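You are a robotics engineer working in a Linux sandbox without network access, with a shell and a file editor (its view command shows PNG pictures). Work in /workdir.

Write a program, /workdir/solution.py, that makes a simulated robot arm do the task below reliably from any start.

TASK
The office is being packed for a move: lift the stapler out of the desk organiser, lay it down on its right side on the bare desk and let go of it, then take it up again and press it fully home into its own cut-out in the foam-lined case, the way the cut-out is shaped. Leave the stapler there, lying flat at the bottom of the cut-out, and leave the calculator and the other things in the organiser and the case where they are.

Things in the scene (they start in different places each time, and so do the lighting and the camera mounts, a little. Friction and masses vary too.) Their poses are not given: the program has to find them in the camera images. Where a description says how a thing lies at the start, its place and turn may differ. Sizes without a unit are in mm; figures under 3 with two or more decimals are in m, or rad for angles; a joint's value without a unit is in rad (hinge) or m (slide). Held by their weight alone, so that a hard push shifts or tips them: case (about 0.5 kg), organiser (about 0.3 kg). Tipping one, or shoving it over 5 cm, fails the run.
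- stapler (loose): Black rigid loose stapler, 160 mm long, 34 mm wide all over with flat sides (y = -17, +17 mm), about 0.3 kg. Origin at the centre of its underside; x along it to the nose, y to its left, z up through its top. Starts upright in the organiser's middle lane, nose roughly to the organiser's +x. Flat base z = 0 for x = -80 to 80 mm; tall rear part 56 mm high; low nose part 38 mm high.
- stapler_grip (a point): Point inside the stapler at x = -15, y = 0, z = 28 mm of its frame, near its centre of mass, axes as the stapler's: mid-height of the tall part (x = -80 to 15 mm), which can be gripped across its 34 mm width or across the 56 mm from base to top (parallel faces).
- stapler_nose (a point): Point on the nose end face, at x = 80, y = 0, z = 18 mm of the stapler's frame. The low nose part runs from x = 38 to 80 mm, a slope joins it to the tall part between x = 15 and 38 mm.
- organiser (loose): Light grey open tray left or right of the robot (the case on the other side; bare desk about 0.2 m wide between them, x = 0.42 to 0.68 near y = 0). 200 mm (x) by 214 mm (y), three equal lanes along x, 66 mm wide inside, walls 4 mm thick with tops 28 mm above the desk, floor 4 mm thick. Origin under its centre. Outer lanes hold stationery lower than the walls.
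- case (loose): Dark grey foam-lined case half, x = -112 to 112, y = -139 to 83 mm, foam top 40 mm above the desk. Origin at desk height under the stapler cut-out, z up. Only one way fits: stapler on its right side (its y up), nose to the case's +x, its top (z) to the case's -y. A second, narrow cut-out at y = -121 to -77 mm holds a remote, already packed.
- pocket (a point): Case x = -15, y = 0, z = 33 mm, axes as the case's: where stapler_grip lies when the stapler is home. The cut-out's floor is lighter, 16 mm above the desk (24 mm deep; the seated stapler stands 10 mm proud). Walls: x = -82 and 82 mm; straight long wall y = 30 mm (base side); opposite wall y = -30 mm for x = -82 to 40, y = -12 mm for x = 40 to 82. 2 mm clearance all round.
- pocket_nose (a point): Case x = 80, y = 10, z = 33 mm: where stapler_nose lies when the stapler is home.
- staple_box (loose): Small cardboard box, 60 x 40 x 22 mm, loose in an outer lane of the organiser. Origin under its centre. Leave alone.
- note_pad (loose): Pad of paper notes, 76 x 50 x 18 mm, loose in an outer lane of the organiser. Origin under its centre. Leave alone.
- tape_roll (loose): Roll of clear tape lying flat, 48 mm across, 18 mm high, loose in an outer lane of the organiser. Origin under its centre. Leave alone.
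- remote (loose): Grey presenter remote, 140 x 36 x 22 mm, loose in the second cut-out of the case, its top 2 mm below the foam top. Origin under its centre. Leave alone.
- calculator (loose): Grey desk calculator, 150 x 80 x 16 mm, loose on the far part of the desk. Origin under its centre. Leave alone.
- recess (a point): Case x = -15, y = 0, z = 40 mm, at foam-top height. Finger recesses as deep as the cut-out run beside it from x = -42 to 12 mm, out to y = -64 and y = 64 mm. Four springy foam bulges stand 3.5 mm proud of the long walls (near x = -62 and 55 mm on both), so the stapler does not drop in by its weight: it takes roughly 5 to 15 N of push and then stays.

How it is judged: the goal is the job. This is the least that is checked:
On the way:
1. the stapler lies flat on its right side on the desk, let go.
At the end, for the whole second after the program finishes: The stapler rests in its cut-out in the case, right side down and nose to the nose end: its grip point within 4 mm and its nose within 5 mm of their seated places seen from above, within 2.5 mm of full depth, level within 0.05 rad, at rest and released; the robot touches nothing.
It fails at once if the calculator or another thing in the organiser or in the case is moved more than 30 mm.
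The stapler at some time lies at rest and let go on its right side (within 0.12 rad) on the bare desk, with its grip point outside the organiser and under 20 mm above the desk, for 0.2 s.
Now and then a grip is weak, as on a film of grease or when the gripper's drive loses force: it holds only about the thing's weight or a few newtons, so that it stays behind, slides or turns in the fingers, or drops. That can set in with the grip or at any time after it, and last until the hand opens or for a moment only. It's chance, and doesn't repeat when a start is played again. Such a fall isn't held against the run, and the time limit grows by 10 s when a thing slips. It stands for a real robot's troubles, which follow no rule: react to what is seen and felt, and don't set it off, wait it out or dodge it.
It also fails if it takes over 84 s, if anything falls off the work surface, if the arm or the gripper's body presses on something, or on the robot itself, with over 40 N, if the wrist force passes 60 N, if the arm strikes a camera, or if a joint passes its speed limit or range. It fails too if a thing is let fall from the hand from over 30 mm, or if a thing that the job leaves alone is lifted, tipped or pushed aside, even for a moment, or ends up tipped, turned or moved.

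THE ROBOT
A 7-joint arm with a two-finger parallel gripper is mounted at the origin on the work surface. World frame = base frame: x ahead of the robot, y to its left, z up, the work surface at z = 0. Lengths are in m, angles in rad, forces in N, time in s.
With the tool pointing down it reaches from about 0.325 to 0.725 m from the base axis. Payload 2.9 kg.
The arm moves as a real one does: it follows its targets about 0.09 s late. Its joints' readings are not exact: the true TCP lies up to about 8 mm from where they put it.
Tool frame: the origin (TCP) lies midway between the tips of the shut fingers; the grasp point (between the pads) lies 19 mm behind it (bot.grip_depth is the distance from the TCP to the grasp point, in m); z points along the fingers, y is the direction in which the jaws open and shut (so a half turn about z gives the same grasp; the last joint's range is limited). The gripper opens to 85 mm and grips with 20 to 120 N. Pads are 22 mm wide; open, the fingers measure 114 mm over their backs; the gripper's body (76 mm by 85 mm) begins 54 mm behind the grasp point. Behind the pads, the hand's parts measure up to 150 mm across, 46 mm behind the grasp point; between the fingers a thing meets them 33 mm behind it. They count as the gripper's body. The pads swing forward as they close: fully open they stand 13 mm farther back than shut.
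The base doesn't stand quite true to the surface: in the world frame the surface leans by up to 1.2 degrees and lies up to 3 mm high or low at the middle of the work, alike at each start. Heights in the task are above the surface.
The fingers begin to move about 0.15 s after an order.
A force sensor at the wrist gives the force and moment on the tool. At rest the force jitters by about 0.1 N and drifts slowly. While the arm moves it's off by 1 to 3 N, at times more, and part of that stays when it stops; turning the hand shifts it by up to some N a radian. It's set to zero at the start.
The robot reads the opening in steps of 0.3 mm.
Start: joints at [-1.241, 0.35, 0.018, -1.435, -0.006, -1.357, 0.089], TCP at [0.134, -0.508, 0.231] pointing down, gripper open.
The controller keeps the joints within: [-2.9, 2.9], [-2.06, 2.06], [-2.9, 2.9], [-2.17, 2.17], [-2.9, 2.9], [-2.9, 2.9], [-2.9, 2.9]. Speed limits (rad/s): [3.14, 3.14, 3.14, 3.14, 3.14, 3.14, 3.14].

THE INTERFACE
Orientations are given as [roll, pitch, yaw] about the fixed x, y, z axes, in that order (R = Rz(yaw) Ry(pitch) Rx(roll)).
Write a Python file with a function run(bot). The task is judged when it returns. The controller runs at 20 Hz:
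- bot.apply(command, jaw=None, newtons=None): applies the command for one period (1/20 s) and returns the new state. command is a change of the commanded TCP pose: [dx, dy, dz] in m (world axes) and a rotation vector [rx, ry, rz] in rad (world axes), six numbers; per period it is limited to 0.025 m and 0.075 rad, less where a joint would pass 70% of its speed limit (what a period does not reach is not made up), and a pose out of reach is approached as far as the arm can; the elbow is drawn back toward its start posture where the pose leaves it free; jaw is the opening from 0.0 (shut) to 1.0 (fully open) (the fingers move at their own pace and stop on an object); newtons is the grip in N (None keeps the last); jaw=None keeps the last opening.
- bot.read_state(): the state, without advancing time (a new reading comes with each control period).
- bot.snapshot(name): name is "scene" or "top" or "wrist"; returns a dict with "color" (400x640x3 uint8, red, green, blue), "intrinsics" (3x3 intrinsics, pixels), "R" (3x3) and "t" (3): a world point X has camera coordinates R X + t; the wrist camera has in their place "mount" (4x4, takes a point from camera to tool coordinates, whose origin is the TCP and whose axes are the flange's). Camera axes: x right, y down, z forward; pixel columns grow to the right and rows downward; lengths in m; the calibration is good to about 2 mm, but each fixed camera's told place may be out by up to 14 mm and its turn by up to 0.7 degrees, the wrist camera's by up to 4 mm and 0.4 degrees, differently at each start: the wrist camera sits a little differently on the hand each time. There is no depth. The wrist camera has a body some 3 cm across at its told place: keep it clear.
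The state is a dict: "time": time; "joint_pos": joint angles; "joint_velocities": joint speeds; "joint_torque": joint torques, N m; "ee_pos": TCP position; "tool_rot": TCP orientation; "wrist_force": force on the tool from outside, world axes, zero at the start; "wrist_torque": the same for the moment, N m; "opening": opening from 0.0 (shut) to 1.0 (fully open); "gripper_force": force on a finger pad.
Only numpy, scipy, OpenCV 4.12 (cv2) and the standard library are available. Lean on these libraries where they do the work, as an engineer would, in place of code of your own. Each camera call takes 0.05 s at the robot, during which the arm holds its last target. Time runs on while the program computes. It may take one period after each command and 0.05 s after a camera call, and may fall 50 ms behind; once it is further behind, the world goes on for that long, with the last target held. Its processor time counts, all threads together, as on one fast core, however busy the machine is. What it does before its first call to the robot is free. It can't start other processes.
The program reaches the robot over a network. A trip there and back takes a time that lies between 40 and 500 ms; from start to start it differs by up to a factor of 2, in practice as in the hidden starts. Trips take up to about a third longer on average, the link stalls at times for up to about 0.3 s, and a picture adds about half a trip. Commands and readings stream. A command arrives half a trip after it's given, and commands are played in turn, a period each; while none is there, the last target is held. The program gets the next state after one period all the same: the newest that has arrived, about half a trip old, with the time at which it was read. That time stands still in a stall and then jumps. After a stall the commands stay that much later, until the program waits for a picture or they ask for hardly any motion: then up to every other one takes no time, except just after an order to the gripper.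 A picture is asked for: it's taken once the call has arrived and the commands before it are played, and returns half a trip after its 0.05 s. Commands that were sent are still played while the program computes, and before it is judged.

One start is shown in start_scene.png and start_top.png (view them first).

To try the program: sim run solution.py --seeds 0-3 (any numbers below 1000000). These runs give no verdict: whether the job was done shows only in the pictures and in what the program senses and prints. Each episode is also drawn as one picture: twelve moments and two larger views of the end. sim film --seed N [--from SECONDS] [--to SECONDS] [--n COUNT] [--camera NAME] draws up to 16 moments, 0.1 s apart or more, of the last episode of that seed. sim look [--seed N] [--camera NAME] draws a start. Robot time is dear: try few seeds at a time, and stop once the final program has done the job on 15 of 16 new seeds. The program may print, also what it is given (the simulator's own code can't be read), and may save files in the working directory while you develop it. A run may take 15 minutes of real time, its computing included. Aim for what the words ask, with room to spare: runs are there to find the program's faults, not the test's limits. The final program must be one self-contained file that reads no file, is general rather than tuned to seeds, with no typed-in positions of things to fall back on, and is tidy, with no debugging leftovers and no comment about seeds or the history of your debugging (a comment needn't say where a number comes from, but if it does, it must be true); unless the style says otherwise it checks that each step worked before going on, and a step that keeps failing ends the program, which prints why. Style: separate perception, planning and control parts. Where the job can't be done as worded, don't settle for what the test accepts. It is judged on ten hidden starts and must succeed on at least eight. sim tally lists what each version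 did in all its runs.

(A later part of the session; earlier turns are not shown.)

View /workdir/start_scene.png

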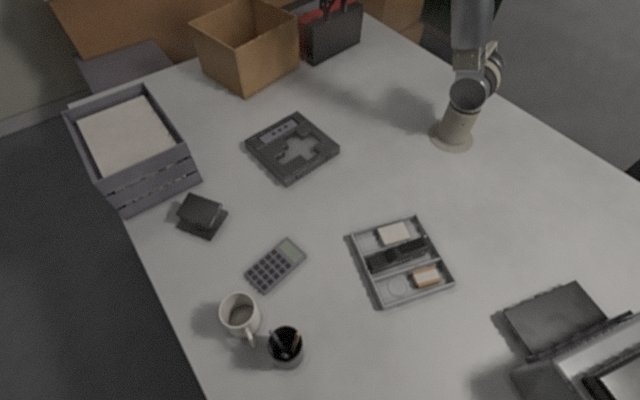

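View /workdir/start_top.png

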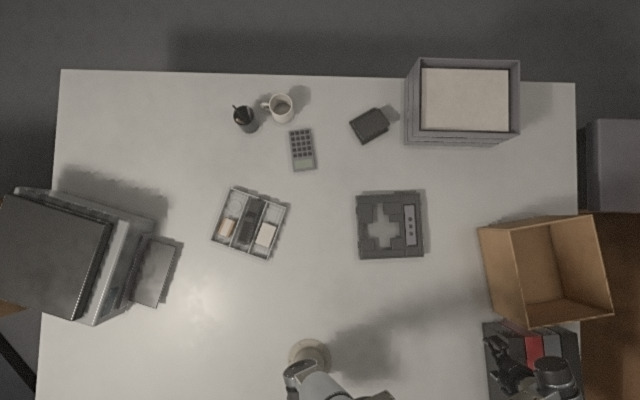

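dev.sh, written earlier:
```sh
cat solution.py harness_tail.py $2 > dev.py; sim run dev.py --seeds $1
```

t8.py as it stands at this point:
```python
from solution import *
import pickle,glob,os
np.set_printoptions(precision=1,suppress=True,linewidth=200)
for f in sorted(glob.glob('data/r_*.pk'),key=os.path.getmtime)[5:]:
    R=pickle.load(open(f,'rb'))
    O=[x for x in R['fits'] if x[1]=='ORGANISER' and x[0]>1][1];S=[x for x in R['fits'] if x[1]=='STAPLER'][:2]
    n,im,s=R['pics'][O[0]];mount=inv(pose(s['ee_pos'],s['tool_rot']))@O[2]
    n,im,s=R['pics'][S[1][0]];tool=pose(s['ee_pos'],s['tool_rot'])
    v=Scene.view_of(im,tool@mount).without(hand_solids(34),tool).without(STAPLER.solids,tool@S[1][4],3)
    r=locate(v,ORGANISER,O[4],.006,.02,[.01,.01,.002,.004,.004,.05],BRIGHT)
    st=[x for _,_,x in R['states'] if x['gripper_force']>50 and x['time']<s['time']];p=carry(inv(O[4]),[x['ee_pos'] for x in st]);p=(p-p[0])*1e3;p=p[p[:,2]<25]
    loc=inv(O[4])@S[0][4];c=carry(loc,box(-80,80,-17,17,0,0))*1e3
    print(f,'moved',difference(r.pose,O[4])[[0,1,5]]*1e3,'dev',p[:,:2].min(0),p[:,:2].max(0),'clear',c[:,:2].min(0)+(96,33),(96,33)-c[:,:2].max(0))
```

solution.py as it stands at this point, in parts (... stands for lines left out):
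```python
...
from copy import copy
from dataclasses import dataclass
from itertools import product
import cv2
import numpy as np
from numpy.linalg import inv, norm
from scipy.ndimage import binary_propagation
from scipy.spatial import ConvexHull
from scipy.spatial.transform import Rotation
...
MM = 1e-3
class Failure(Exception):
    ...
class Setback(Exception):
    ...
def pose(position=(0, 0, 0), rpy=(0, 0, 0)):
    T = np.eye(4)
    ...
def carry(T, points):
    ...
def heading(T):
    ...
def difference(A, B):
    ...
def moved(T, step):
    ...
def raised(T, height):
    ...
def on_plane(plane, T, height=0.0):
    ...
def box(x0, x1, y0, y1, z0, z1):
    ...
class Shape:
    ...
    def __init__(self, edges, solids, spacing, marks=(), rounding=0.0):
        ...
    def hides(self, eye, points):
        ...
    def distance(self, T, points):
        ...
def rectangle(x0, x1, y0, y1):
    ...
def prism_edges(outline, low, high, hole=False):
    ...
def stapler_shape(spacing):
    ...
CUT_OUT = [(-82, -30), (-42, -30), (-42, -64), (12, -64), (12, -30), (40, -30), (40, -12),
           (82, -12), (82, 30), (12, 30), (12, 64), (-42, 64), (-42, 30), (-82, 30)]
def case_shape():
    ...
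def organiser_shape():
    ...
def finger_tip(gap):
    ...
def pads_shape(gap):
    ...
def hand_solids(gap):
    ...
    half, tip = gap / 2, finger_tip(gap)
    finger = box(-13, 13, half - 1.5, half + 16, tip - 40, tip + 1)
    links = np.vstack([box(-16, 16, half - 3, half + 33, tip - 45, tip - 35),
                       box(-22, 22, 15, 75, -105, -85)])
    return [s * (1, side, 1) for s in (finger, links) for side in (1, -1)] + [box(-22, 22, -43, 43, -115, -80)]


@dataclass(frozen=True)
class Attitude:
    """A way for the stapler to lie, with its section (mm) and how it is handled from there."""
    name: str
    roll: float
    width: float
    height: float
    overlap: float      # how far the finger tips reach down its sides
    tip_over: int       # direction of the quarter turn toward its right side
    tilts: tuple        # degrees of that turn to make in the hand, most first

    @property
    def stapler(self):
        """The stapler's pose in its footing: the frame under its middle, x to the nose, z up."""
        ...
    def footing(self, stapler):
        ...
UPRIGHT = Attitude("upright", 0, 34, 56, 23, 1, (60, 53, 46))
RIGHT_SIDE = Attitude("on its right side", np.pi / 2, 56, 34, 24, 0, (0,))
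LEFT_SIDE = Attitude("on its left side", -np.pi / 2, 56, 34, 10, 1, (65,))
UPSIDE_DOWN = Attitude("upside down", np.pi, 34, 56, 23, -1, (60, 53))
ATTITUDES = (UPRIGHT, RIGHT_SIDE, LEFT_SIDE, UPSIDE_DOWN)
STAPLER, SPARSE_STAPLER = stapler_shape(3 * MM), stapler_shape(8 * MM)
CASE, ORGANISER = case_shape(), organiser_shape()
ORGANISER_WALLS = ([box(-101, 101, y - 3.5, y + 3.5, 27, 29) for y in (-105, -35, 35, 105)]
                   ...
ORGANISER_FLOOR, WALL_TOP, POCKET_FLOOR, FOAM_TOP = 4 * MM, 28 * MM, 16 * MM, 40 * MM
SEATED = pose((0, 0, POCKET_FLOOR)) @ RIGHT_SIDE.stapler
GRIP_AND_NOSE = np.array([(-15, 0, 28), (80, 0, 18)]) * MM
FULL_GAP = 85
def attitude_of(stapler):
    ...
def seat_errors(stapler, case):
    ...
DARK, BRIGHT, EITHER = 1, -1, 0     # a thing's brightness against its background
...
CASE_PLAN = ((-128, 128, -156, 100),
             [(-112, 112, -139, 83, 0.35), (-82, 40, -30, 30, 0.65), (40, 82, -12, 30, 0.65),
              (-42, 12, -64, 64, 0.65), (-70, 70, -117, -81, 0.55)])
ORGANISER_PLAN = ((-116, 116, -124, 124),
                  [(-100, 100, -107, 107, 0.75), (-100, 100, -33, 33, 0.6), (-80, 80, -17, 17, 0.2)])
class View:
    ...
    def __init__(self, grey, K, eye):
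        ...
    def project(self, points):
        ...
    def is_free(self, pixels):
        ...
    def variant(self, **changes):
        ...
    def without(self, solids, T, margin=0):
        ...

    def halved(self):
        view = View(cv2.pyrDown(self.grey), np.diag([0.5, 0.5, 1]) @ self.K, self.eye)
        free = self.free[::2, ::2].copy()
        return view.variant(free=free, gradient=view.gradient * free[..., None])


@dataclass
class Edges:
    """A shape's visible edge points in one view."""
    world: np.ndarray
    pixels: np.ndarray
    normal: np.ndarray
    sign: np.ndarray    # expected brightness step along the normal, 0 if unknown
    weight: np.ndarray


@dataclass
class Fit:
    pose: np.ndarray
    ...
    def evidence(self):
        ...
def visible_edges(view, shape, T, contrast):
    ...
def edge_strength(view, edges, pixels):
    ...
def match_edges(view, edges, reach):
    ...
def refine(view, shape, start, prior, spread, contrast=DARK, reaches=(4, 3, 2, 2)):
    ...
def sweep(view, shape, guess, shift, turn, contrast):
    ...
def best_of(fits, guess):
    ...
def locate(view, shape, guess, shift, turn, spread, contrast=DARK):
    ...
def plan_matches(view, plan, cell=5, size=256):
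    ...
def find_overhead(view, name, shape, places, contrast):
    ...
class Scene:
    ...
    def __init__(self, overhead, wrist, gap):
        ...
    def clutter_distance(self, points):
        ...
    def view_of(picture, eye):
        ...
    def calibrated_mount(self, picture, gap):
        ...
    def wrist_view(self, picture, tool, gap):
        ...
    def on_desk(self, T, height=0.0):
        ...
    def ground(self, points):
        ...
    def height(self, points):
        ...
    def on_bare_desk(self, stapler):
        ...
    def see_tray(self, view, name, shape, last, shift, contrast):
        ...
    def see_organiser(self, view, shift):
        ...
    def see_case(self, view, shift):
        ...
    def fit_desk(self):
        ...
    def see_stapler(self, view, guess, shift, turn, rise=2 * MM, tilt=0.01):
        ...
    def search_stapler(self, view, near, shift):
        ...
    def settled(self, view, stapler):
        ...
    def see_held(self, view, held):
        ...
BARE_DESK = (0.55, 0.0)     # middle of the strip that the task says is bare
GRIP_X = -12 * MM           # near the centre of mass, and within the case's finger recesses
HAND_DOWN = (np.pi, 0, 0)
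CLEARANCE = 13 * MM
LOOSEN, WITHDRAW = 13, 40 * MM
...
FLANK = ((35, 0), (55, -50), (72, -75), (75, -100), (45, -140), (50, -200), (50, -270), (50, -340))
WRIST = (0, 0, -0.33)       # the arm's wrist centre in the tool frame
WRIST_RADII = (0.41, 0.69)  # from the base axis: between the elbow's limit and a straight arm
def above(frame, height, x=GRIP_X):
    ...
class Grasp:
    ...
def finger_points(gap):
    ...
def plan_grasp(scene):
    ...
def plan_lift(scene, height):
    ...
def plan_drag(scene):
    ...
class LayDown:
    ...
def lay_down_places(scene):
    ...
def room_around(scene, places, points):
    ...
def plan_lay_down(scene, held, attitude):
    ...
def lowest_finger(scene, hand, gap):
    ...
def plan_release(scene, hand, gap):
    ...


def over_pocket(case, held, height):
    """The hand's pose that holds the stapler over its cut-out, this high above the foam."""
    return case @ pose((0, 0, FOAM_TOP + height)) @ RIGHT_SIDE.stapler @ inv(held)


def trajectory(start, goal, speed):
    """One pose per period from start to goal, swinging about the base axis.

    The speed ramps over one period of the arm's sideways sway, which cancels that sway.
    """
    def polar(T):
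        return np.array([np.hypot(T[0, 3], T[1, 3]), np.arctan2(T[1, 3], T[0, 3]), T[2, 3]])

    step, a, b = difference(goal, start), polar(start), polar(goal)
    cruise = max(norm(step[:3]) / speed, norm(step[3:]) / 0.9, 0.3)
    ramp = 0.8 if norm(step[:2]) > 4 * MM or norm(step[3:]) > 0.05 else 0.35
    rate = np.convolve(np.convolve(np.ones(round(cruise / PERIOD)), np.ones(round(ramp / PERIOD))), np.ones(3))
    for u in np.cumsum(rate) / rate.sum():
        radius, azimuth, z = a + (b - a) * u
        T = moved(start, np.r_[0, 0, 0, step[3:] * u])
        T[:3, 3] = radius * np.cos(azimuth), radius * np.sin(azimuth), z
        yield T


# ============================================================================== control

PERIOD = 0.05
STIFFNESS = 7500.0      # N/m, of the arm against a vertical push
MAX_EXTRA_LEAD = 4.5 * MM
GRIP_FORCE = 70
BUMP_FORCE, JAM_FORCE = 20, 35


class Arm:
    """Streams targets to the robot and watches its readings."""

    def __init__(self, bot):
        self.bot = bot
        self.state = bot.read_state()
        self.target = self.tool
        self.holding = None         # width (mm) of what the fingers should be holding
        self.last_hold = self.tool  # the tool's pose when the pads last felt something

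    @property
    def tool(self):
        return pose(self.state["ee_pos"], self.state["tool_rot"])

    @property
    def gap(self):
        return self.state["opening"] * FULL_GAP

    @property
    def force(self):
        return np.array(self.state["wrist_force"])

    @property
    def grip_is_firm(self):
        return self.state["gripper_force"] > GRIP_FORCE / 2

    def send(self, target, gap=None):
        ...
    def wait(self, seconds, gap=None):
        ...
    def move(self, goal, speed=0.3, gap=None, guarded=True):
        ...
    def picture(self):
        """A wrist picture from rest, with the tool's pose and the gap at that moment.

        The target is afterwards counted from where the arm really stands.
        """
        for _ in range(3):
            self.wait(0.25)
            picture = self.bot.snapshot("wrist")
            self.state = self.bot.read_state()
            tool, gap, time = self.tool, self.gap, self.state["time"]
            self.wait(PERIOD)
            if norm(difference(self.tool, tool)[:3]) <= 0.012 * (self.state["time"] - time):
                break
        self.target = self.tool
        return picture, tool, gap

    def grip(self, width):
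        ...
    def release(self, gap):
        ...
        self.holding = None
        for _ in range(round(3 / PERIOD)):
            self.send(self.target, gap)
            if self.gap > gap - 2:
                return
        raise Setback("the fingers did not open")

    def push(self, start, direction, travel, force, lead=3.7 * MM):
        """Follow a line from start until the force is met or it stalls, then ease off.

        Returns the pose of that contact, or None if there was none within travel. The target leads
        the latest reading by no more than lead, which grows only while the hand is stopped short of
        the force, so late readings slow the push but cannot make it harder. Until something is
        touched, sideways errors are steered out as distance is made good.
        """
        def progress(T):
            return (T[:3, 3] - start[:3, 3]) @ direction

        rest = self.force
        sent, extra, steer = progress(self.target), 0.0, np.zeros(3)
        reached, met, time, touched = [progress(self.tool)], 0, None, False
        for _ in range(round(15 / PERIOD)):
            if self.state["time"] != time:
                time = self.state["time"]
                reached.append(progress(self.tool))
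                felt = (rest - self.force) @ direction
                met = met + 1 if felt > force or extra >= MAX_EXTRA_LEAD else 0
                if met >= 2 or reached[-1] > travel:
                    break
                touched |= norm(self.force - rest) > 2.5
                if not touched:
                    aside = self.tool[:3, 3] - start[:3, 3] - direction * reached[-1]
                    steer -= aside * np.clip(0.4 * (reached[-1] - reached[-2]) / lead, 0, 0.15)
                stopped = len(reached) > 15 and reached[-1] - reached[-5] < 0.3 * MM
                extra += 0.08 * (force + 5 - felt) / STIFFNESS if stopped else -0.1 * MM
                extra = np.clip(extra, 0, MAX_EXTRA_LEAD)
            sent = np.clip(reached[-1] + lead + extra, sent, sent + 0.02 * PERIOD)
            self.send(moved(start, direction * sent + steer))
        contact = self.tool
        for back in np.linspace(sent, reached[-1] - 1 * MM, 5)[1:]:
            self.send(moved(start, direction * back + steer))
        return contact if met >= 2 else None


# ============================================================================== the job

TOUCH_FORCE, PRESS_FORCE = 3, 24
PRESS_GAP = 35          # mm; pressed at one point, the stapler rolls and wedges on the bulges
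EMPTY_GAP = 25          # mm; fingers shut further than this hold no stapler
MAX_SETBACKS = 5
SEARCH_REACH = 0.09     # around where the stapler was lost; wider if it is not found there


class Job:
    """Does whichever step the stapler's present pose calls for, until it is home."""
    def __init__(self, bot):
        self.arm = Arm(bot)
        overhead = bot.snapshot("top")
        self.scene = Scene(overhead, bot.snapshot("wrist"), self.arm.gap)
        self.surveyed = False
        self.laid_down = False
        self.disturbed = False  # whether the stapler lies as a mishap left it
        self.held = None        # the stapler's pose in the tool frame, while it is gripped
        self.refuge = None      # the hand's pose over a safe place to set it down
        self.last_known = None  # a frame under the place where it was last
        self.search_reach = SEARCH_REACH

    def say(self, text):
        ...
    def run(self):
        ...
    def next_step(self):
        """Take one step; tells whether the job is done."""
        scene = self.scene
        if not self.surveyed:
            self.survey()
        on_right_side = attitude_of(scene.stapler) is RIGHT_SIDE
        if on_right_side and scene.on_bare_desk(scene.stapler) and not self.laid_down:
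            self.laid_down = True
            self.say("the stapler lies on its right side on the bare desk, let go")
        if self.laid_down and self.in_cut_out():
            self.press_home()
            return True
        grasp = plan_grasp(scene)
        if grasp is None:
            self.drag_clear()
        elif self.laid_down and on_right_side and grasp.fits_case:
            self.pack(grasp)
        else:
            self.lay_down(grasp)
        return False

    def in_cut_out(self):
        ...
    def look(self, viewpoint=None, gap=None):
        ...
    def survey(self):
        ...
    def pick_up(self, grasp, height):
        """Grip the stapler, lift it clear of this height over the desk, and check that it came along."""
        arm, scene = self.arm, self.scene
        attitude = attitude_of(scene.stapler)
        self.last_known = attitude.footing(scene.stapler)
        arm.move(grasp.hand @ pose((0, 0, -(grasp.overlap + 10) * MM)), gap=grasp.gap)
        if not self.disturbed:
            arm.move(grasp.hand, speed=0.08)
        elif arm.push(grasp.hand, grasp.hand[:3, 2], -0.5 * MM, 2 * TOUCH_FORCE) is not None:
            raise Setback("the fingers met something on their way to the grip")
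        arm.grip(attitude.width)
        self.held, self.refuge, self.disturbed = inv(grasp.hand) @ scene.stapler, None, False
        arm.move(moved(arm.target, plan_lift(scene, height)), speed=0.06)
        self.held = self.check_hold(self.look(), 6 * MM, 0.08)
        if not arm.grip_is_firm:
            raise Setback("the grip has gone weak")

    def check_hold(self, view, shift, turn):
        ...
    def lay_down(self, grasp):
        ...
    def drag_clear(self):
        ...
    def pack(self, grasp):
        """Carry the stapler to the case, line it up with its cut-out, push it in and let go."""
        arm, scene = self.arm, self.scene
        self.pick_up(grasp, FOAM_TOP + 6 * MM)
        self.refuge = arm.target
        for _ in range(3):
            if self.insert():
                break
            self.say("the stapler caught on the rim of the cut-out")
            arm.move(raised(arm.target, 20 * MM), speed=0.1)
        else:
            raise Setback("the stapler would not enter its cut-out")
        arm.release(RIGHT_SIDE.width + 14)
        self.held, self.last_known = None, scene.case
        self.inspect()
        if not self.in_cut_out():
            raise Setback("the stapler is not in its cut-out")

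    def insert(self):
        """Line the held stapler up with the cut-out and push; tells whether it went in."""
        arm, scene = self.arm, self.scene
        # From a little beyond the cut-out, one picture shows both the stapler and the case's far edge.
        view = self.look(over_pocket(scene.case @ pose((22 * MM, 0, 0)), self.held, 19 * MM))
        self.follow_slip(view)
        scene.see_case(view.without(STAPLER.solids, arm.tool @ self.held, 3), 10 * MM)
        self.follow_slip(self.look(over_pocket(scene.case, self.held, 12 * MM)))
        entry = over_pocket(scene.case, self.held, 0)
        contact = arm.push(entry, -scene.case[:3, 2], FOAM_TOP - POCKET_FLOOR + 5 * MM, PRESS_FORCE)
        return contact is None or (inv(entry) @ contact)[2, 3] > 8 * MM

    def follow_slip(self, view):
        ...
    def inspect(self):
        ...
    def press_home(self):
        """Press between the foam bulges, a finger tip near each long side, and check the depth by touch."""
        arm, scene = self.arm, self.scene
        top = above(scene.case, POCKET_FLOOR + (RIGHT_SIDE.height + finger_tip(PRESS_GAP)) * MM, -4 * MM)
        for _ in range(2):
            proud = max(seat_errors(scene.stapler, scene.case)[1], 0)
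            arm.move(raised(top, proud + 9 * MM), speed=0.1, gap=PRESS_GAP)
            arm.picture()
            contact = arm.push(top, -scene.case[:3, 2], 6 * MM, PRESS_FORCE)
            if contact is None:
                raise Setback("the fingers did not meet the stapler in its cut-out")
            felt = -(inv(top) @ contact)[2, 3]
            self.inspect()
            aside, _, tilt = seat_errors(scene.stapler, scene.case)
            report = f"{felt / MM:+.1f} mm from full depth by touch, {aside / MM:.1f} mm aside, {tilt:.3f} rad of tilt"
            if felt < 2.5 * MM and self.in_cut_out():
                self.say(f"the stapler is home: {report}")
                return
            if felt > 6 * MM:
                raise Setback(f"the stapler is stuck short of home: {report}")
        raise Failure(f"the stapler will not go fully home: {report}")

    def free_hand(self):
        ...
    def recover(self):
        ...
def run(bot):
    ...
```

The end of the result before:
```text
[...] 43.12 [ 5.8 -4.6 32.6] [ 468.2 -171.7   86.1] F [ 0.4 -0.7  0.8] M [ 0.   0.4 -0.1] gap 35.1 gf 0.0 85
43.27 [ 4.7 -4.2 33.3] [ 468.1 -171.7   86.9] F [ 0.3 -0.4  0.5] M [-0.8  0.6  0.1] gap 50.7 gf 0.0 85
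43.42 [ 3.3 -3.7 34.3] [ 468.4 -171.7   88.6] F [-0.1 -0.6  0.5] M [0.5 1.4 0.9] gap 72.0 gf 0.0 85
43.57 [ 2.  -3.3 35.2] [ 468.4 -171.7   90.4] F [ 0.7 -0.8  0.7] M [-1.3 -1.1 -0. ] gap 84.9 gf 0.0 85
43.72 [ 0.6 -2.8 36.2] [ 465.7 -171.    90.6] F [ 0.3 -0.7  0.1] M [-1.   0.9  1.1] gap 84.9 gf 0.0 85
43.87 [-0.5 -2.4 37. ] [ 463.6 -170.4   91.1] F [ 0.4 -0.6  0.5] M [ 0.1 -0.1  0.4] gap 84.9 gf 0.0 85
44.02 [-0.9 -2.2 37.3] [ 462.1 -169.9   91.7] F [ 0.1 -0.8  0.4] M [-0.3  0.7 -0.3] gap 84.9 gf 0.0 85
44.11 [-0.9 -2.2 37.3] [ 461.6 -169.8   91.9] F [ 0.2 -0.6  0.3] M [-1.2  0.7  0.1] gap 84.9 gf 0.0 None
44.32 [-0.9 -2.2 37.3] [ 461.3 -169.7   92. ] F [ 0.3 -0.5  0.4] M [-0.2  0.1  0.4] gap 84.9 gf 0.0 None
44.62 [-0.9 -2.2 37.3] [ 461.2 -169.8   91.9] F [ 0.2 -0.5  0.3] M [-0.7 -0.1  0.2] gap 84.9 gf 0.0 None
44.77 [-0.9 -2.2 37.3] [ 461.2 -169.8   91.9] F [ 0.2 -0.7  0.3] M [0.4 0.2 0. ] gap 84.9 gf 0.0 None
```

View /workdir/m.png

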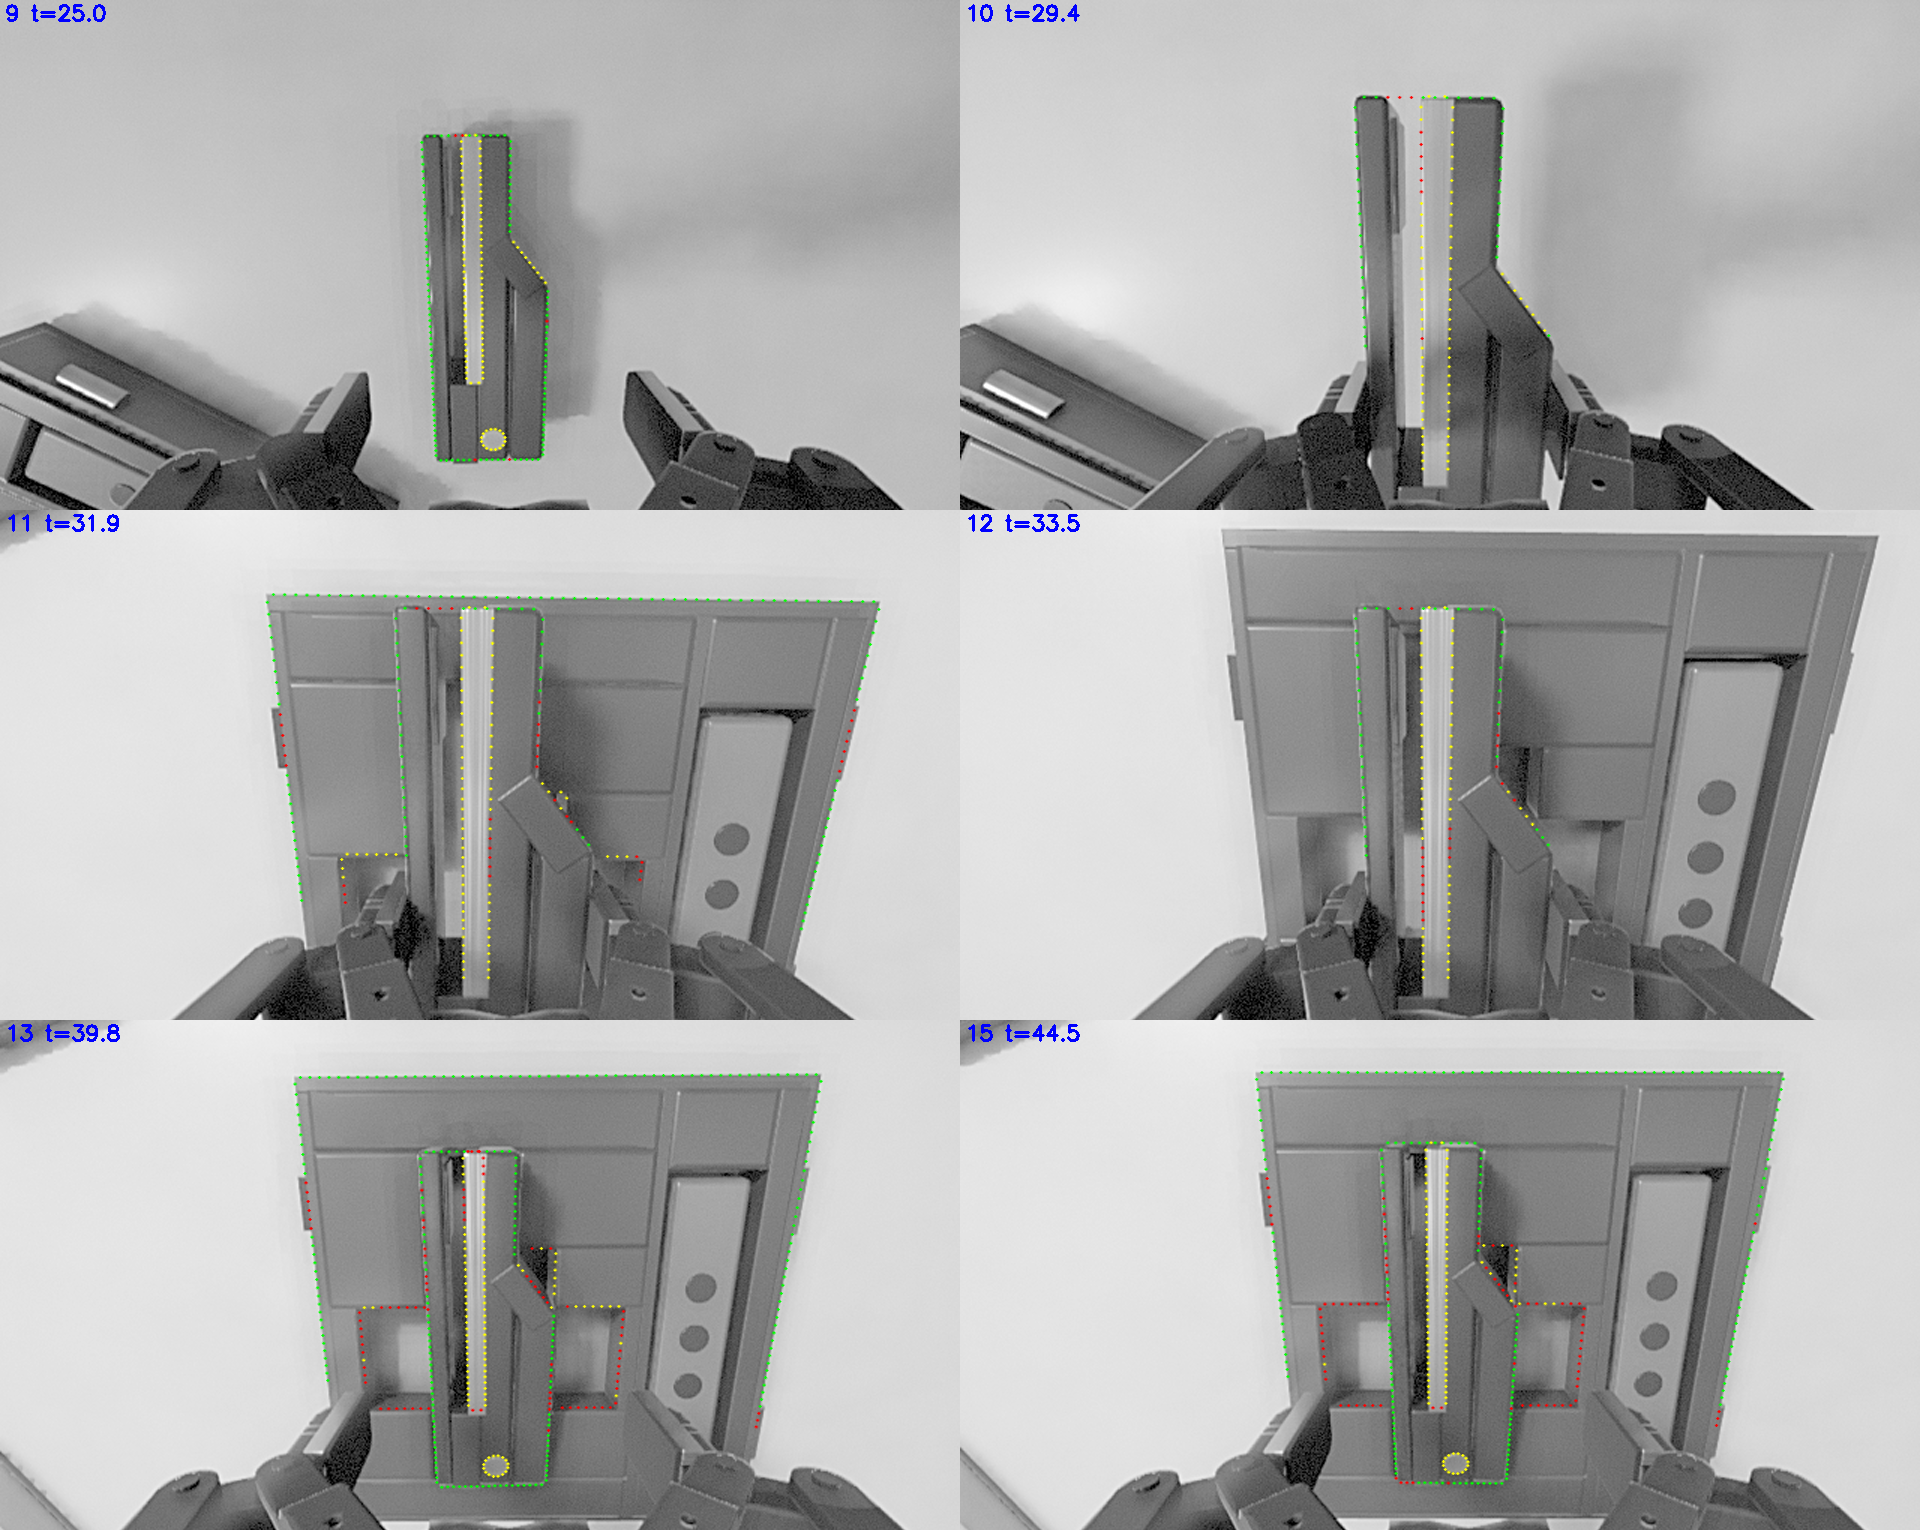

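```bash
cd /workdir && cat > t12.py <<'E'
import pickle,glob,os,numpy as np,cv2
from solution import *
fs=sorted(glob.glob('data/r_*.pk'),key=os.path.getmtime)[-34:]
W,H=380,250;tiles=[]
for f in fs:
    R=pickle.load(open(f,'rb'))
    cs=[x for x in R['fits'] if x[1]=='CASE' and x[0]>5 and 52<R['pics'][x[0]][2]['opening']*85<57]
    if not cs: continue
    i,case=cs[0][0],cs[0][4]
    if i+1>=len(R['pics']): continue
    t0=R['pics'][i+1][2]['time']
    S=[]
    for c,j,s in R['states']:
        if s['time']>t0:
            if j is not None or s['gripper_force']<10 or s['time']>t0+9: break
            S.append(s)
    if len(S)<30: continue
    P=carry(inv(case),[s['ee_pos'] for s in S])*1e3;F=np.array([s['wrist_force'] for s in S]);M=np.array([s['wrist_torque'] for s in S])
    F=(F-F[:4].mean(0))@case[:3,:3];M=(M-M[:4].mean(0))@case[:3,:3];My=M[:,1]+.18*F[:,0]
    I=np.full((H,W,3),255,np.uint8);X=(58-P[:,2])*9
    for y in (-10,0,10,20): cv2.line(I,(0,170-y*6),(W,170-y*6),(200,)*3)
    for z in (45,21): cv2.line(I,((58-z)*9,0),((58-z)*9,H),(200,)*3)
    for Y,c in((F[:,2],(0,0,0)),(F[:,0],(0,0,255)),(F[:,1],(0,160,0)),(My*10,(255,0,0)),((P[:,0]+12)*5,(255,0,255)),((P[:,1])*5,(200,200,0))):
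        cv2.polylines(I,[np.int32(np.c_[X,170-Y*6])],False,c)
    cv2.putText(I,f[7:13],(3,15),0,.5,(0,0,0));tiles.append(I)
tiles+=[tiles[0]*0]*(-len(tiles)%5)
cv2.imwrite('m.png',np.vstack([np.hstack(tiles[i:i+5]) for i in range(0,len(tiles),5)]))
E
python3 t12.py
```

View /workdir/m.png

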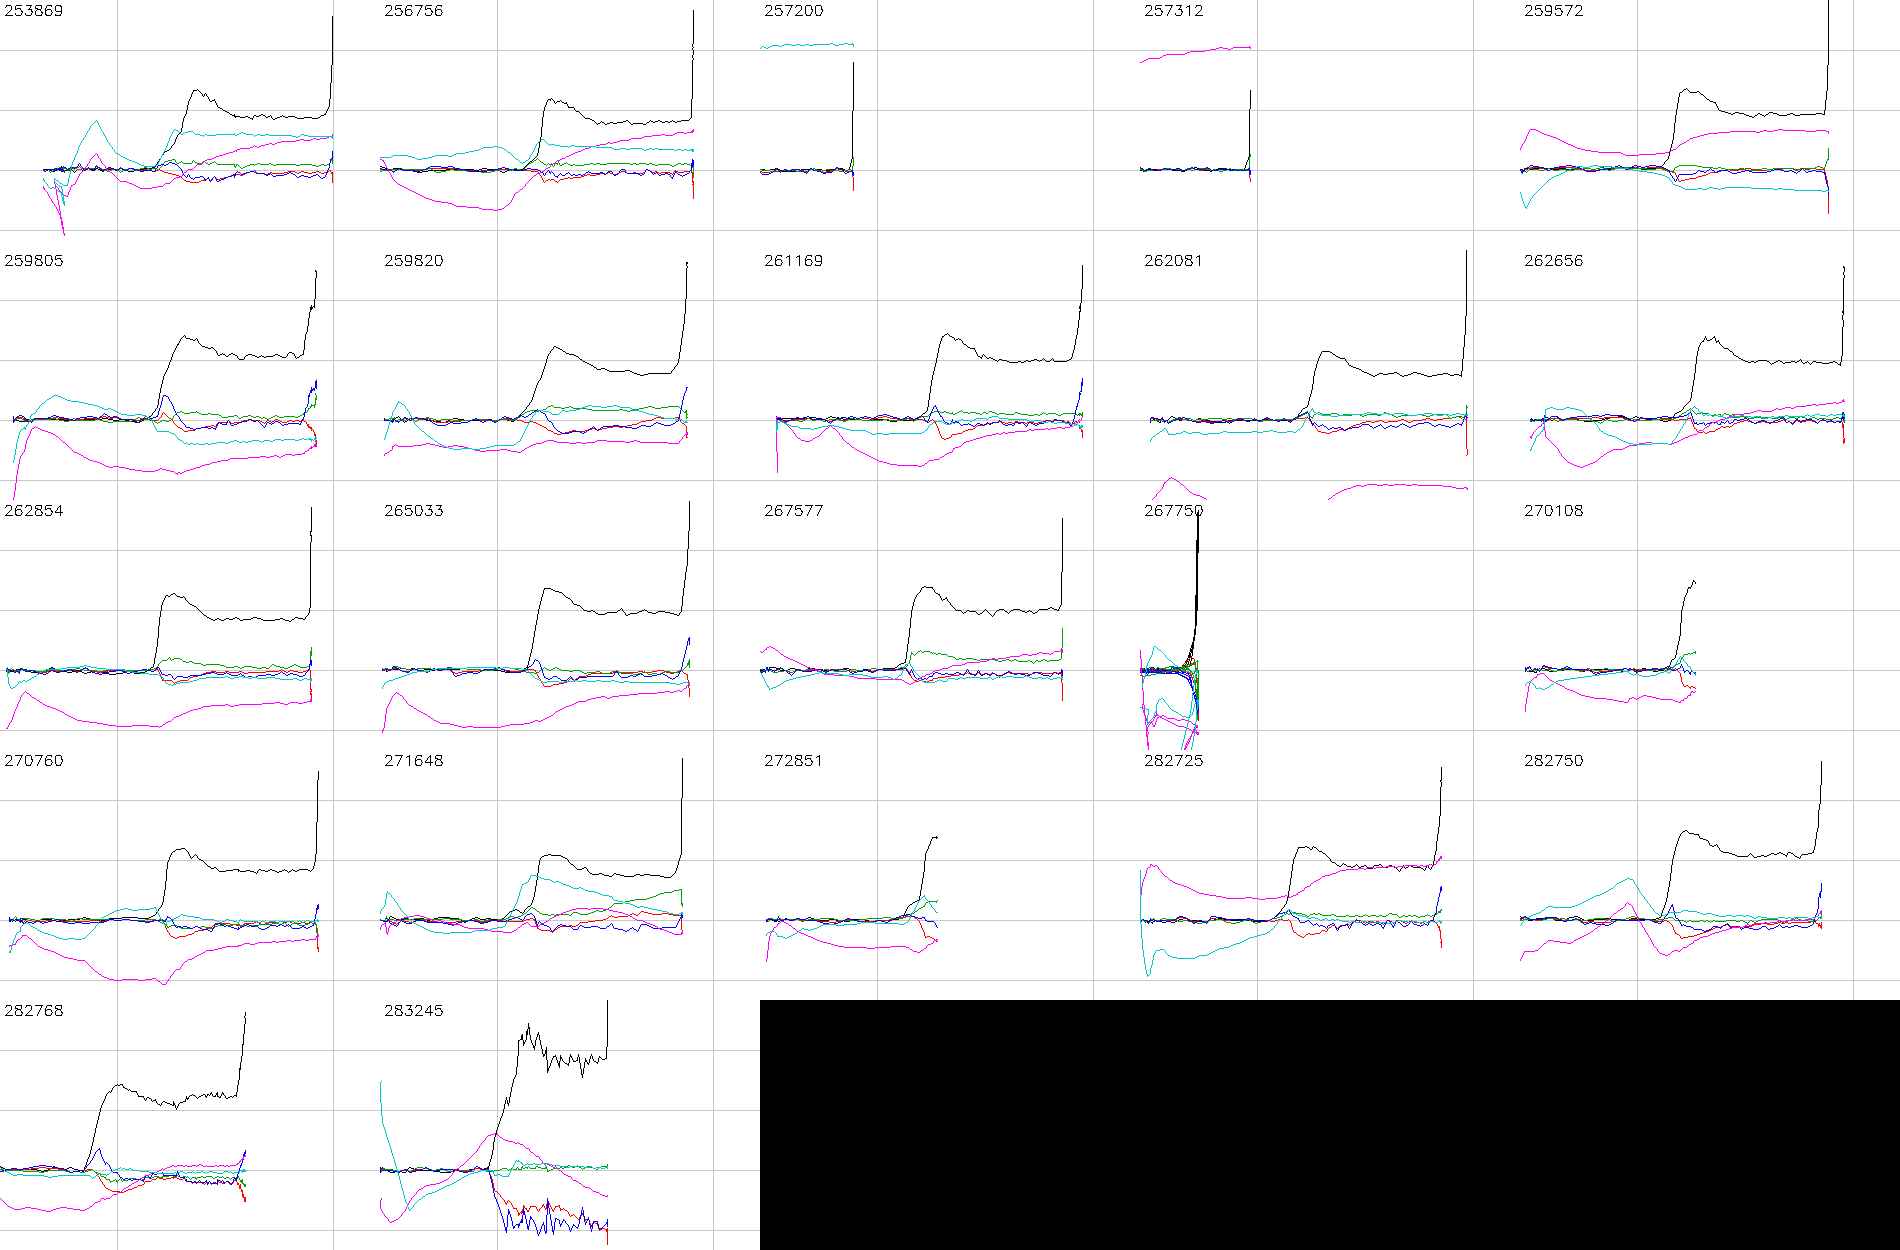

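```bash
cd /workdir && cat > t13.py <<'E'
import pickle,glob,os,sys,numpy as np,cv2
from solution import *
np.set_printoptions(precision=1,suppress=True,linewidth=170)
fs=sorted(glob.glob('data/r_*.pk'),key=os.path.getmtime)[-int(sys.argv[1]):]
for f in fs:
    R=pickle.load(open(f,'rb'))
    cs=[x for x in R['fits'] if x[1]=='CASE' and x[0]>5 and 52<R['pics'][x[0]][2]['opening']*85<57]
    if not cs: continue
    i,case=cs[0][0],cs[0][4]
    hs=[x for x in R['fits'] if x[1]=='STAPLER' and x[0]<=i+2 and abs(x[4][0,3])<.04 and abs(x[4][1,3])<.04 and 52<R['pics'][x[0]][2]['opening']*85<57]
    if len(hs)<3: continue
    t0=R['pics'][hs[2][0]][2]['time'];held=hs[0][4]
    S=[]
    for c,j,s in R['states']:
        if s['time']>t0:
            if j is not None or s['gripper_force']<10 or s['time']>t0+9: break
            S.append(s)
    if len(S)<30: continue
    P=np.array([difference(inv(case)@pose(s['ee_pos'],s['tool_rot'])@held,SEATED) for s in S])*1e3
    h=P[:,2]-24;at=lambda z:P[np.argmax(h<z)]
    F=np.array([s['wrist_force'] for s in S]);M=np.array([s['wrist_torque'] for s in S])
    F=(F-F[:4].mean(0))@case[:3,:3];M=(M-M[:4].mean(0))@case[:3,:3];My=M[:,1]+.18*F[:,0];m=h>-14
    print(f[7:13],'x',np.array([at(z)[0] for z in(99,9,6,3,0,-3,-15)]),'y',np.array([at(z)[1] for z in(99,9,6,3,0,-3,-15)]),'rot',at(0)[3:],'on %.1f end %.1f My %.2f %.2f Fz %.0f'%(h[np.argmax(F[:,2]>4)],h.min(),My[m].min(),My[m].max(),F[m,2].max()),'dx',np.array([x[4][0,3]-held[0,3] for x in hs[1:3]])*1e3)
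E
python3 t13.py 45
```

```text
253869 x [ 0.   0.  -0.7  0.5  0.3 -0.   1.2] y [-0.2 -0.2 -0.5  1.3  0.9  0.4  1.4] rot [-0.1 -2.4  6. ] on -7.3 end -24.8 My -0.20 0.12 Fz 13 dx [0.2 0.1]
256756 x [ 0.7 -0.4 -0.8 -1.  -1.1 -0.6  1.1] y [-0.5  0.7  0.7  0.9  1.1  0.7  1. ] rot [-2.  -3.3 -1.9] on -6.2 end -23.3 My -0.12 0.06 Fz 12 dx [ 0. -0.]
259572 x [-0.2  0.5  0.1 -0.1 -0.1 -0.1  0.7] y [-0.1 -0.1  0.4  0.4  0.3  0.2 -0.4] rot [ 0.2 -0.  -0.5] on -5.5 end -22.8 My -0.19 0.08 Fz 14 dx [-0.  -0.1]
259805 x [-1.1  1.2  0.5  0.2 -0.  -0.1  0.4] y [-1.4  0.8  0.7  0.6  0.2  0.1 -0.6] rot [ 0.6 -0.5  0.7] on -4.2 end -21.8 My -0.17 0.42 Fz 14 dx [ 0.2 -0. ]
259820 x [0.1 0.4 0.3 0.3 0.2 0.2 0.4] y [-0.4  0.1 -0.6 -0.7 -0.6 -0.4  0.6] rot [-0.2 -0.5 -0.9] on -4.9 end -21.6 My -0.22 0.17 Fz 12 dx [0.9 0.9]
261169 x [-0.5  0.5  0.8  0.1 -0.2 -0.3  0.8] y [ 0.4  0.1  0.1  0.  -0.1 -0.1  0.4] rot [ 0.1 -0.3 -0. ] on -5.2 end -21.9 My -0.10 0.24 Fz 14 dx [0.6 0.7]
262081 x [-1.2 -0.7 -1.2 -1.4 -1.4 -1.4 -0.7] y [-0.3 -0.1 -0.1 -0.1 -0.  -0.1  0.6] rot [ 0.3 -1.2  1. ] on -5.6 end -22.8 My -0.17 0.14 Fz 11 dx [1.2 1.1]
262656 x [ 0.4 -0.2 -0.5  0.   0.2  0.2  1.3] y [-0.6  0.7  0.5 -0.2 -0.4 -0.4  0.5] rot [ 0.3  0.1 -0.3] on -6.1 end -22.8 My -0.09 0.14 Fz 14 dx [-0.1 -0. ]
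262854 x [-0.1  0.7  0.3  0.1 -0.1 -0.   0.7] y [0.3 0.2 0.4 0.4 0.3 0.2 0.1] rot [ 0.2 -0.1  0.9] on -4.7 end -21.9 My -0.15 0.04 Fz 13 dx [0.1 0.1]
265033 x [-2.3 -0.5 -1.  -1.1 -1.1 -1.  -0.1] y [138.5  -0.    0.1   0.1   0.1   0.1  -0.4] rot [-0.1 -1.8 -0.2] on -5.0 end -22.2 My -0.20 0.18 Fz 14 dx [0.7 0.9]
266810 x [22.4 22.4 22.4 21.9 18.4  5.3 22.4] y [-56.2 -56.2 -56.2 -56.  -58.  -57.1 -56.2] rot [3136.9   -3.2   -0.2] on 3.5 end -4.3 My -0.05 0.08 Fz 0 dx [-1.2 -1.5]
267577 x [71.7  0.5  0.2  0.  -0.1 -0.1  0.7] y [236.2  -0.1   0.   -0.   -0.2  -0.   -0.1] rot [-0.5 -2.3 -2.3] on -3.9 end -21.1 My -0.18 0.15 Fz 14 dx [14.2 -0.3]
267750 x [16.4 -0.2 16.4 16.4 16.4 16.4 16.4] y [-2.9 -0.1 -2.9 -2.9 -2.9 -2.9 -2.9] rot [-2.3 -8.1 -5.7] on 7.3 end 7.0 My -0.64 0.09 Fz 26 dx [0.6 0.3]
270108 x [-0.6  0.4 -0.1 -0.3 -0.2 -0.2 -0.6] y [-0.3 -0.2  0.   0.2  0.1  0.1 -0.3] rot [-0.   0.1 -0.5] on -5.0 end -6.7 My -0.08 0.09 Fz 15 dx [ 0.  -0.4]
270760 x [ 0.5  0.5  0.2 -0.3 -0.6 -0.6  0.5] y [-0.8 -0.2 -0.5 -0.1  0.6  0.6  0.2] rot [ 1.1  0.8 -0.7] on -5.3 end -22.3 My -0.20 0.06 Fz 12 dx [0.5 0.7]
271648 x [169.1   1.5   1.4   1.1   1.1   1.2   1.4] y [-312.7   -0.3   -0.5   -0.3   -0.3    1.4    0.4] rot [-0.3 -4.8 -1.4] on -3.7 end -20.3 My -0.20 0.11 Fz 11 dx [-12.2  -0.9]
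272851 x [-0.6  0.3 -0.  -0.2 -0.2 -0.1 -0.6] y [-0.3 -0.2  0.1  0.1  0.1  0.1 -0.3] rot [ 0.   0.  -0.4] on -5.4 end -6.8 My -0.12 0.09 Fz 14 dx [ 0.1 -0.4]
282725 x [-0.7  0.6  0.2  0.1  0.   0.   0.9] y [ 1.7 -1.2 -1.3 -1.  -0.6 -0.  -0. ] rot [-1.5 -0.5 -1.3] on -4.7 end -21.6 My -0.17 0.18 Fz 12 dx [0.6 0.3]
282750 x [-1.   0.7  0.7  1.2  1.9  0.5  1.1] y [-0.1  0.5  0.5  0.9  1.4  0.3  0.1] rot [ 3.2 -3.8 -0.3] on -4.9 end -21.7 My -0.19 0.25 Fz 15 dx [-0.2 -0.2]
282768 x [ 0.6  0.2 -0.2 -0.2 -0.1  0.1  1.2] y [-1.1  0.3 -0.1 -0.1 -0.1 -0.1  0. ] rot [-0.   0.1  0.8] on -2.8 end -19.7 My -0.21 0.36 Fz 14 dx [ 1.  -0.3]
283245 x [0.  0.5 0.8 1.6 2.2 2.1 0. ] y [ 3.3 -0.7 -0.3  0.2  0.2  0.5  3.3] rot [ 0.2 -4.   1.3] on 0.0 end -12.6 My -1.09 0.06 Fz 28 dx [-0.2 -0.2]
```

```bash
cd /workdir && python3 - <<'E'
exec(open('ed.py').read())
rep("MAX_EXTRA_LEAD = 4.5 * MM\n","SENSOR_DEPTH = 0.18     # how far behind the TCP the wrist's moments are taken\nMAX_EXTRA_LEAD = 4.5 * MM\n")
rep('''    @property
    def grip_is_firm(self):''','''    @property
    def moment(self):
        """The moment on the tool about the TCP."""
        return self.state["wrist_torque"] - np.cross(SENSOR_DEPTH * self.tool[:3, 2], self.force)

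    @property
    def grip_is_firm(self):''')
rep('''class Arm:
''','''@dataclass
class Contact:
    tool: np.ndarray    # the tool's pose where a push was stopped
    lever: np.ndarray   # from the TCP to the line along which it was resisted


class Arm:
''')
rep('''    def push(self, start, direction, travel, force, lead=3.7 * MM):
        """Follow a line from start until the force is met or it stalls, then ease off.

        Returns the pose of that contact, or None if there was none within travel. The target leads
''','''    def push(self, start, direction, travel, force, lead=3.7 * MM, moment=np.inf):
        """Follow a line from start until the force or the moment is met or it stalls, then ease off.

        Returns that contact, or None if there was none within travel. The target leads
''')
rep("        rest = self.force\n        sent,","        rest, rest_moment = self.force, self.moment\n        sent,")
rep('''                felt = (rest - self.force) @ direction
                met = met + 1 if felt > force or extra >= MAX_EXTRA_LEAD else 0
''','''                felt, twist = (rest - self.force) @ direction, self.moment - rest_moment
                met = met + 1 if felt > force or norm(twist) > moment or extra >= MAX_EXTRA_LEAD else 0
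''')
rep("        contact = self.tool\n","        contact = Contact(self.tool, np.cross(twist, direction) / max(felt, 1))\n")
rep('''        Returns that contact, or None if there was none within travel. The target leads
        the latest reading by no more than lead, which grows only while the hand is stopped short of
        the force, so late readings slow the push but cannot make it harder. Until something is
        touched, sideways errors are steered out as distance is made good.
''','''        Returns that contact, or None if there was none within travel. The target leads the latest
        reading by no more than lead, which grows only while the hand is stopped short of the force,
        so late readings slow the push but cannot make it harder. Until something is touched,
        sideways errors are steered out as distance is made good.
''')
rep("def trajectory(start","""def plan_dodge(case, lever):
    \"\"\"The shift, in the case's frame, away from the place where the stapler met the rim.\"\"\"
    toward = (lever @ case[:3, :2]) / (80 * MM, 28 * MM)
    return np.r_[-1.5 * MM * toward.clip(-1, 1), 0]


def trajectory(start""")
rep("TOUCH_FORCE, PRESS_FORCE = 3, 24\n","TOUCH_FORCE, PRESS_FORCE = 3, 24\nRIM_MOMENT = 0.6        # N m; more than the bulges give, less than turns the stapler in the fingers\n")
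rep('''        for _ in range(3):
            if self.insert():
                break
            self.say("the stapler caught on the rim of the cut-out")
            arm.move(raised(arm.target, 20 * MM), speed=0.1)
''','''        aim = np.zeros(3)
        for _ in range(3):
            catch = self.insert(aim)
            if catch is None:
                break
            self.say("the stapler caught on the rim of the cut-out")
            aim += plan_dodge(scene.case, catch.lever)
            arm.move(over_pocket(scene.case, self.held, 19 * MM), speed=0.08)
''')
rep('''    def insert(self):
        """Line the held stapler up with the cut-out and push; tells whether it went in."""''','''    def insert(self, aim):
        """Push the held stapler into the cut-out, offset by aim; returns the contact if it catches."""''')
rep('''        self.follow_slip(self.look(over_pocket(scene.case, self.held, 12 * MM)))
        entry = over_pocket(scene.case, self.held, 0)
        contact = arm.push(entry, -scene.case[:3, 2], FOAM_TOP - POCKET_FLOOR + 5 * MM, PRESS_FORCE)
        return contact is None or (inv(entry) @ contact)[2, 3] > 8 * MM
''','''        pocket = scene.case @ pose(aim)
        self.follow_slip(self.look(over_pocket(pocket, self.held, 14 * MM)))
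        entry = over_pocket(pocket, self.held, 0)
        contact = arm.push(entry, -pocket[:3, 2], FOAM_TOP - POCKET_FLOOR + 5 * MM, PRESS_FORCE, moment=RIM_MOMENT)
        return contact if contact and (inv(entry) @ contact.tool)[2, 3] < 15 * MM else None
''')
rep("felt = -(inv(top) @ contact)[2, 3]","felt = -(inv(top) @ contact.tool)[2, 3]")
rep("""        self.disturbed = False  # whether the stapler lies as a mishap left it
""","""        self.disturbed = False  # whether the stapler lies as a mishap left it
        self.stuck = False      # whether pressing has failed to move it, so that it must be taken out
""")
rep("if self.laid_down and self.in_cut_out():","if self.laid_down and self.in_cut_out() and not self.stuck:")
rep("""        self.held, self.refuge, self.disturbed = inv(grasp.hand) @ scene.stapler, None, False
""","""        self.held, self.refuge = inv(grasp.hand) @ scene.stapler, None
        self.disturbed = self.stuck = False
""")
rep("""            if felt > 6 * MM:
""","""            if felt > 6 * MM:
                self.stuck = True
""")
save()
E
cat > h9.py <<'E'
# test only: aim the first insertion off centre
_ins=Job.insert;_k=[0]
import random
def _insert(self,aim):
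    if _k[0]==0: aim+=_OFF(self)
    _k[0]+=1
    r=_ins(self,aim);print('insert aim',aim*1e3,None if r is None else r.lever@self.scene.case[:3,:3]*1e3);return r
Job.insert=_insert
_OFF=lambda s:np.array([.0032,0,0]) if s.scene.case[1,3]<0 else np.array([-.0032,0,0]) if s.scene.case[0,3]>.55 else np.array([0,.0035,0])
E
sh dev.sh 224,253,203 h9.py | grep -v "t=[0-9]\.\|t=1[0-9]\."
```

```text
seed 224: ran (51.97 s, 0.82 s of it while the program computed)
  peaks (forces smoothed over 0.04 s; joint_speed as a share of its limit): {'wrist_N': 27.96, 'joint_speed': 0.43}
  printed:
          [9 t=25.1] locate STAPLER [ 319.9 -402.5   18.    89.3    0.5  -77.1] 0.86 0.95
     25.2 s  the stapler lies on its right side on the bare desk, let go
          [10 t=29.6] held [ 1.  -0.2 -0.3 -0.4  1.3  9.8] 0.83 0.93
          [11 t=32.1] held [ 1.4  0.1  0.6 -0.   1.   0.5] 0.76 0.84
          [11 t=32.1] locate CASE [ 471.4 -174.    -3.5   -0.3    0.6  -19.8] 0.79 0.84
          [12 t=33.8] held [-1.5  0.   0.3 -0.1  0.2 -1. ] 0.75 0.85
    insert aim [3.2 0.  0. ] [82.5  1.1 -0. ]
     35.3 s  the stapler caught on the rim of the cut-out
          [13 t=37.6] held [ 0.5 -0.1 -0.1  0.2  1.6 -1.8] 0.80 0.91
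          [13 t=37.6] locate CASE [ 471.2 -173.5   -3.5   -0.3    0.6  -19.6] 0.79 0.84
          [14 t=39.3] held [ 0.  -0.1 -0.2 -0.   1.4 -2.5] 0.76 0.87
    insert aim [ 1.7 -0.1  0. ] None
          [15 t=45.2] locate CASE [ 471.3 -173.2   -3.3   -0.2    0.6  -19.6] 0.73 0.75
          [15 t=45.2] locate STAPLER [ 483.1 -147.3   33.9   89.2    0.5  -19.4] 0.79 0.96
          [17 t=50.5] locate CASE [ 471.3 -173.2   -3.4   -0.2    0.6  -19.5] 0.73 0.76
          [17 t=50.5] locate STAPLER [ 483.1 -147.3   32.6   89.     0.5  -19.4] 0.78 0.94
     50.6 s  the stapler is home: +1.5 mm from full depth by touch, 2.2 mm aside, 0.014 rad of tilt
    data/r_287744.pk
seed 253: ran (59.93 s, 0.72 s of it while the program computed)
  peaks (forces smoothed over 0.04 s; joint_speed as a share of its limit): {'wrist_N': 27.81, 'joint_speed': 0.42}
  printed:
          [8 t=25.2] locate STAPLER [342.5 155.   16.6  89.8   1.   16. ] 0.87 0.99
     25.3 s  the stapler lies on its right side on the bare desk, let go
          [9 t=29.7] held [-0.5  0.   0.3  0.2 -2.7  1.6] 0.86 0.98
          [10 t=32.0] held [ 0.9  0.2  2.7 -0.4 -7.8  2.7] 0.77 0.94
          [10 t=32.0] locate CASE [583.6 220.9  -6.3   0.8   0.7  10.8] 0.77 0.89
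          [11 t=33.6] held [ 0.1  0.2  1.8 -0.4 -8.6  4.1] 0.75 0.92
    insert aim [-3.2  0.   0. ] [-70.5 -14.9   0. ]
     35.3 s  the stapler caught on the rim of the cut-out
          [12 t=37.6] held [ 0.5  0.2  0.5  0.  -1.1  1.9] 0.76 0.87
          [12 t=37.6] locate CASE [583.6 221.   -6.2   0.8   0.7  10.8] 0.77 0.90
          [13 t=39.3] held [-0.   0.2  1.6  0.2 -6.6  3.8] 0.71 0.82
    insert aim [-1.9  0.8  0. ] [-65.2  -9.5  -0. ]
     41.1 s  the stapler caught on the rim of the cut-out
          [14 t=43.4] held [ 0.6  0.3  0.9 -0.1 -2.1  2.7] 0.76 0.85
          [14 t=43.4] locate CASE [583.5 221.   -6.2   0.7   0.7  10.8] 0.77 0.90
          [15 t=45.0] held [-0.4  0.2  0.6  0.3 -4.7  3.5] 0.76 0.88
    insert aim [-0.7  1.3  0. ] None
          [16 t=52.4] locate CASE [583.2 221.2  -6.1   0.8   0.8  10.9] 0.76 0.76
          [16 t=52.4] locate STAPLER [578.8 248.5  28.9  90.    2.5  10.6] 0.82 0.92
          [18 t=58.5] locate CASE [583.3 221.2  -6.1   0.8   0.7  10.9] 0.76 0.75
          [18 t=58.5] locate STAPLER [578.8 248.5  28.7  89.9   2.4  10.6] 0.82 0.93
     58.5 s  the stapler is home: +1.0 mm from full depth by touch, 0.4 mm aside, 0.032 rad of tilt
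    data/r_287830.pk
seed 203: ran (54.97 s, 0.67 s of it while the program computed)
  peaks (forces smoothed over 0.04 s; joint_speed as a share of its limit): {'wrist_N': 26.68, 'joint_speed': 0.41}
  printed:
          [9 t=25.5] locate STAPLER [ 336.5 -325.9   19.2   89.4   -0.1  -61.6] 0.85 0.96
     25.5 s  the stapler lies on its right side on the bare desk, let go
          [10 t=29.8] held [ 1.3 -0.1  0.4  0.2 -3.4  2.1] 0.87 0.98
          [11 t=33.0] held [-0.1  0.  -0.7  0.8  1.7 -1. ] 0.78 0.97
          [11 t=33.0] locate CASE [522.1 181.5  -4.8   0.2   0.7 -13.4] 0.74 0.88
          [12 t=34.7] held [-0.2  0.1 -0.9  0.4  3.7 -0.3] 0.74 0.91
    insert aim [0.  3.5 0. ] [-32.9  23.2  -0. ]
     36.3 s  the stapler caught on the rim of the cut-out
          [13 t=38.6] held [-0.1  0.  -1.1  0.9  2.  -1.2] 0.80 0.98
          [13 t=38.6] locate CASE [522.4 181.   -4.8   0.1   0.7 -13.4] 0.74 0.88
          [14 t=40.3] held [-0.2  0.1 -0.5  0.8  3.2 -2.2] 0.78 0.99
    insert aim [0.6 2.3 0. ] None
          [15 t=47.8] locate CASE [522.2 181.4  -4.7   0.2   0.6 -13.3] 0.75 0.85
          [15 t=47.8] locate STAPLER [531.2 208.6  32.   90.6  -0.2 -13.5] 0.79 0.90
          [17 t=53.5] locate CASE [522.3 181.2  -4.7   0.2   0.6 -13.3] 0.75 0.85
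          [17 t=53.5] locate STAPLER [531.1 208.5  31.6  90.4   0.1 -13.4] 0.78 0.89
     53.6 s  the stapler is home: +0.8 mm from full depth by touch, 2.0 mm aside, 0.009 rad of tilt
    data/r_287790.pk
seed 203 drawn, picture: /workdir/pics/film_47_203.png
seed 224 drawn, picture: /workdir/pics/film_47_224.png
seed 253 drawn, picture: /workdir/pics/film_47_253.png
3 run
```

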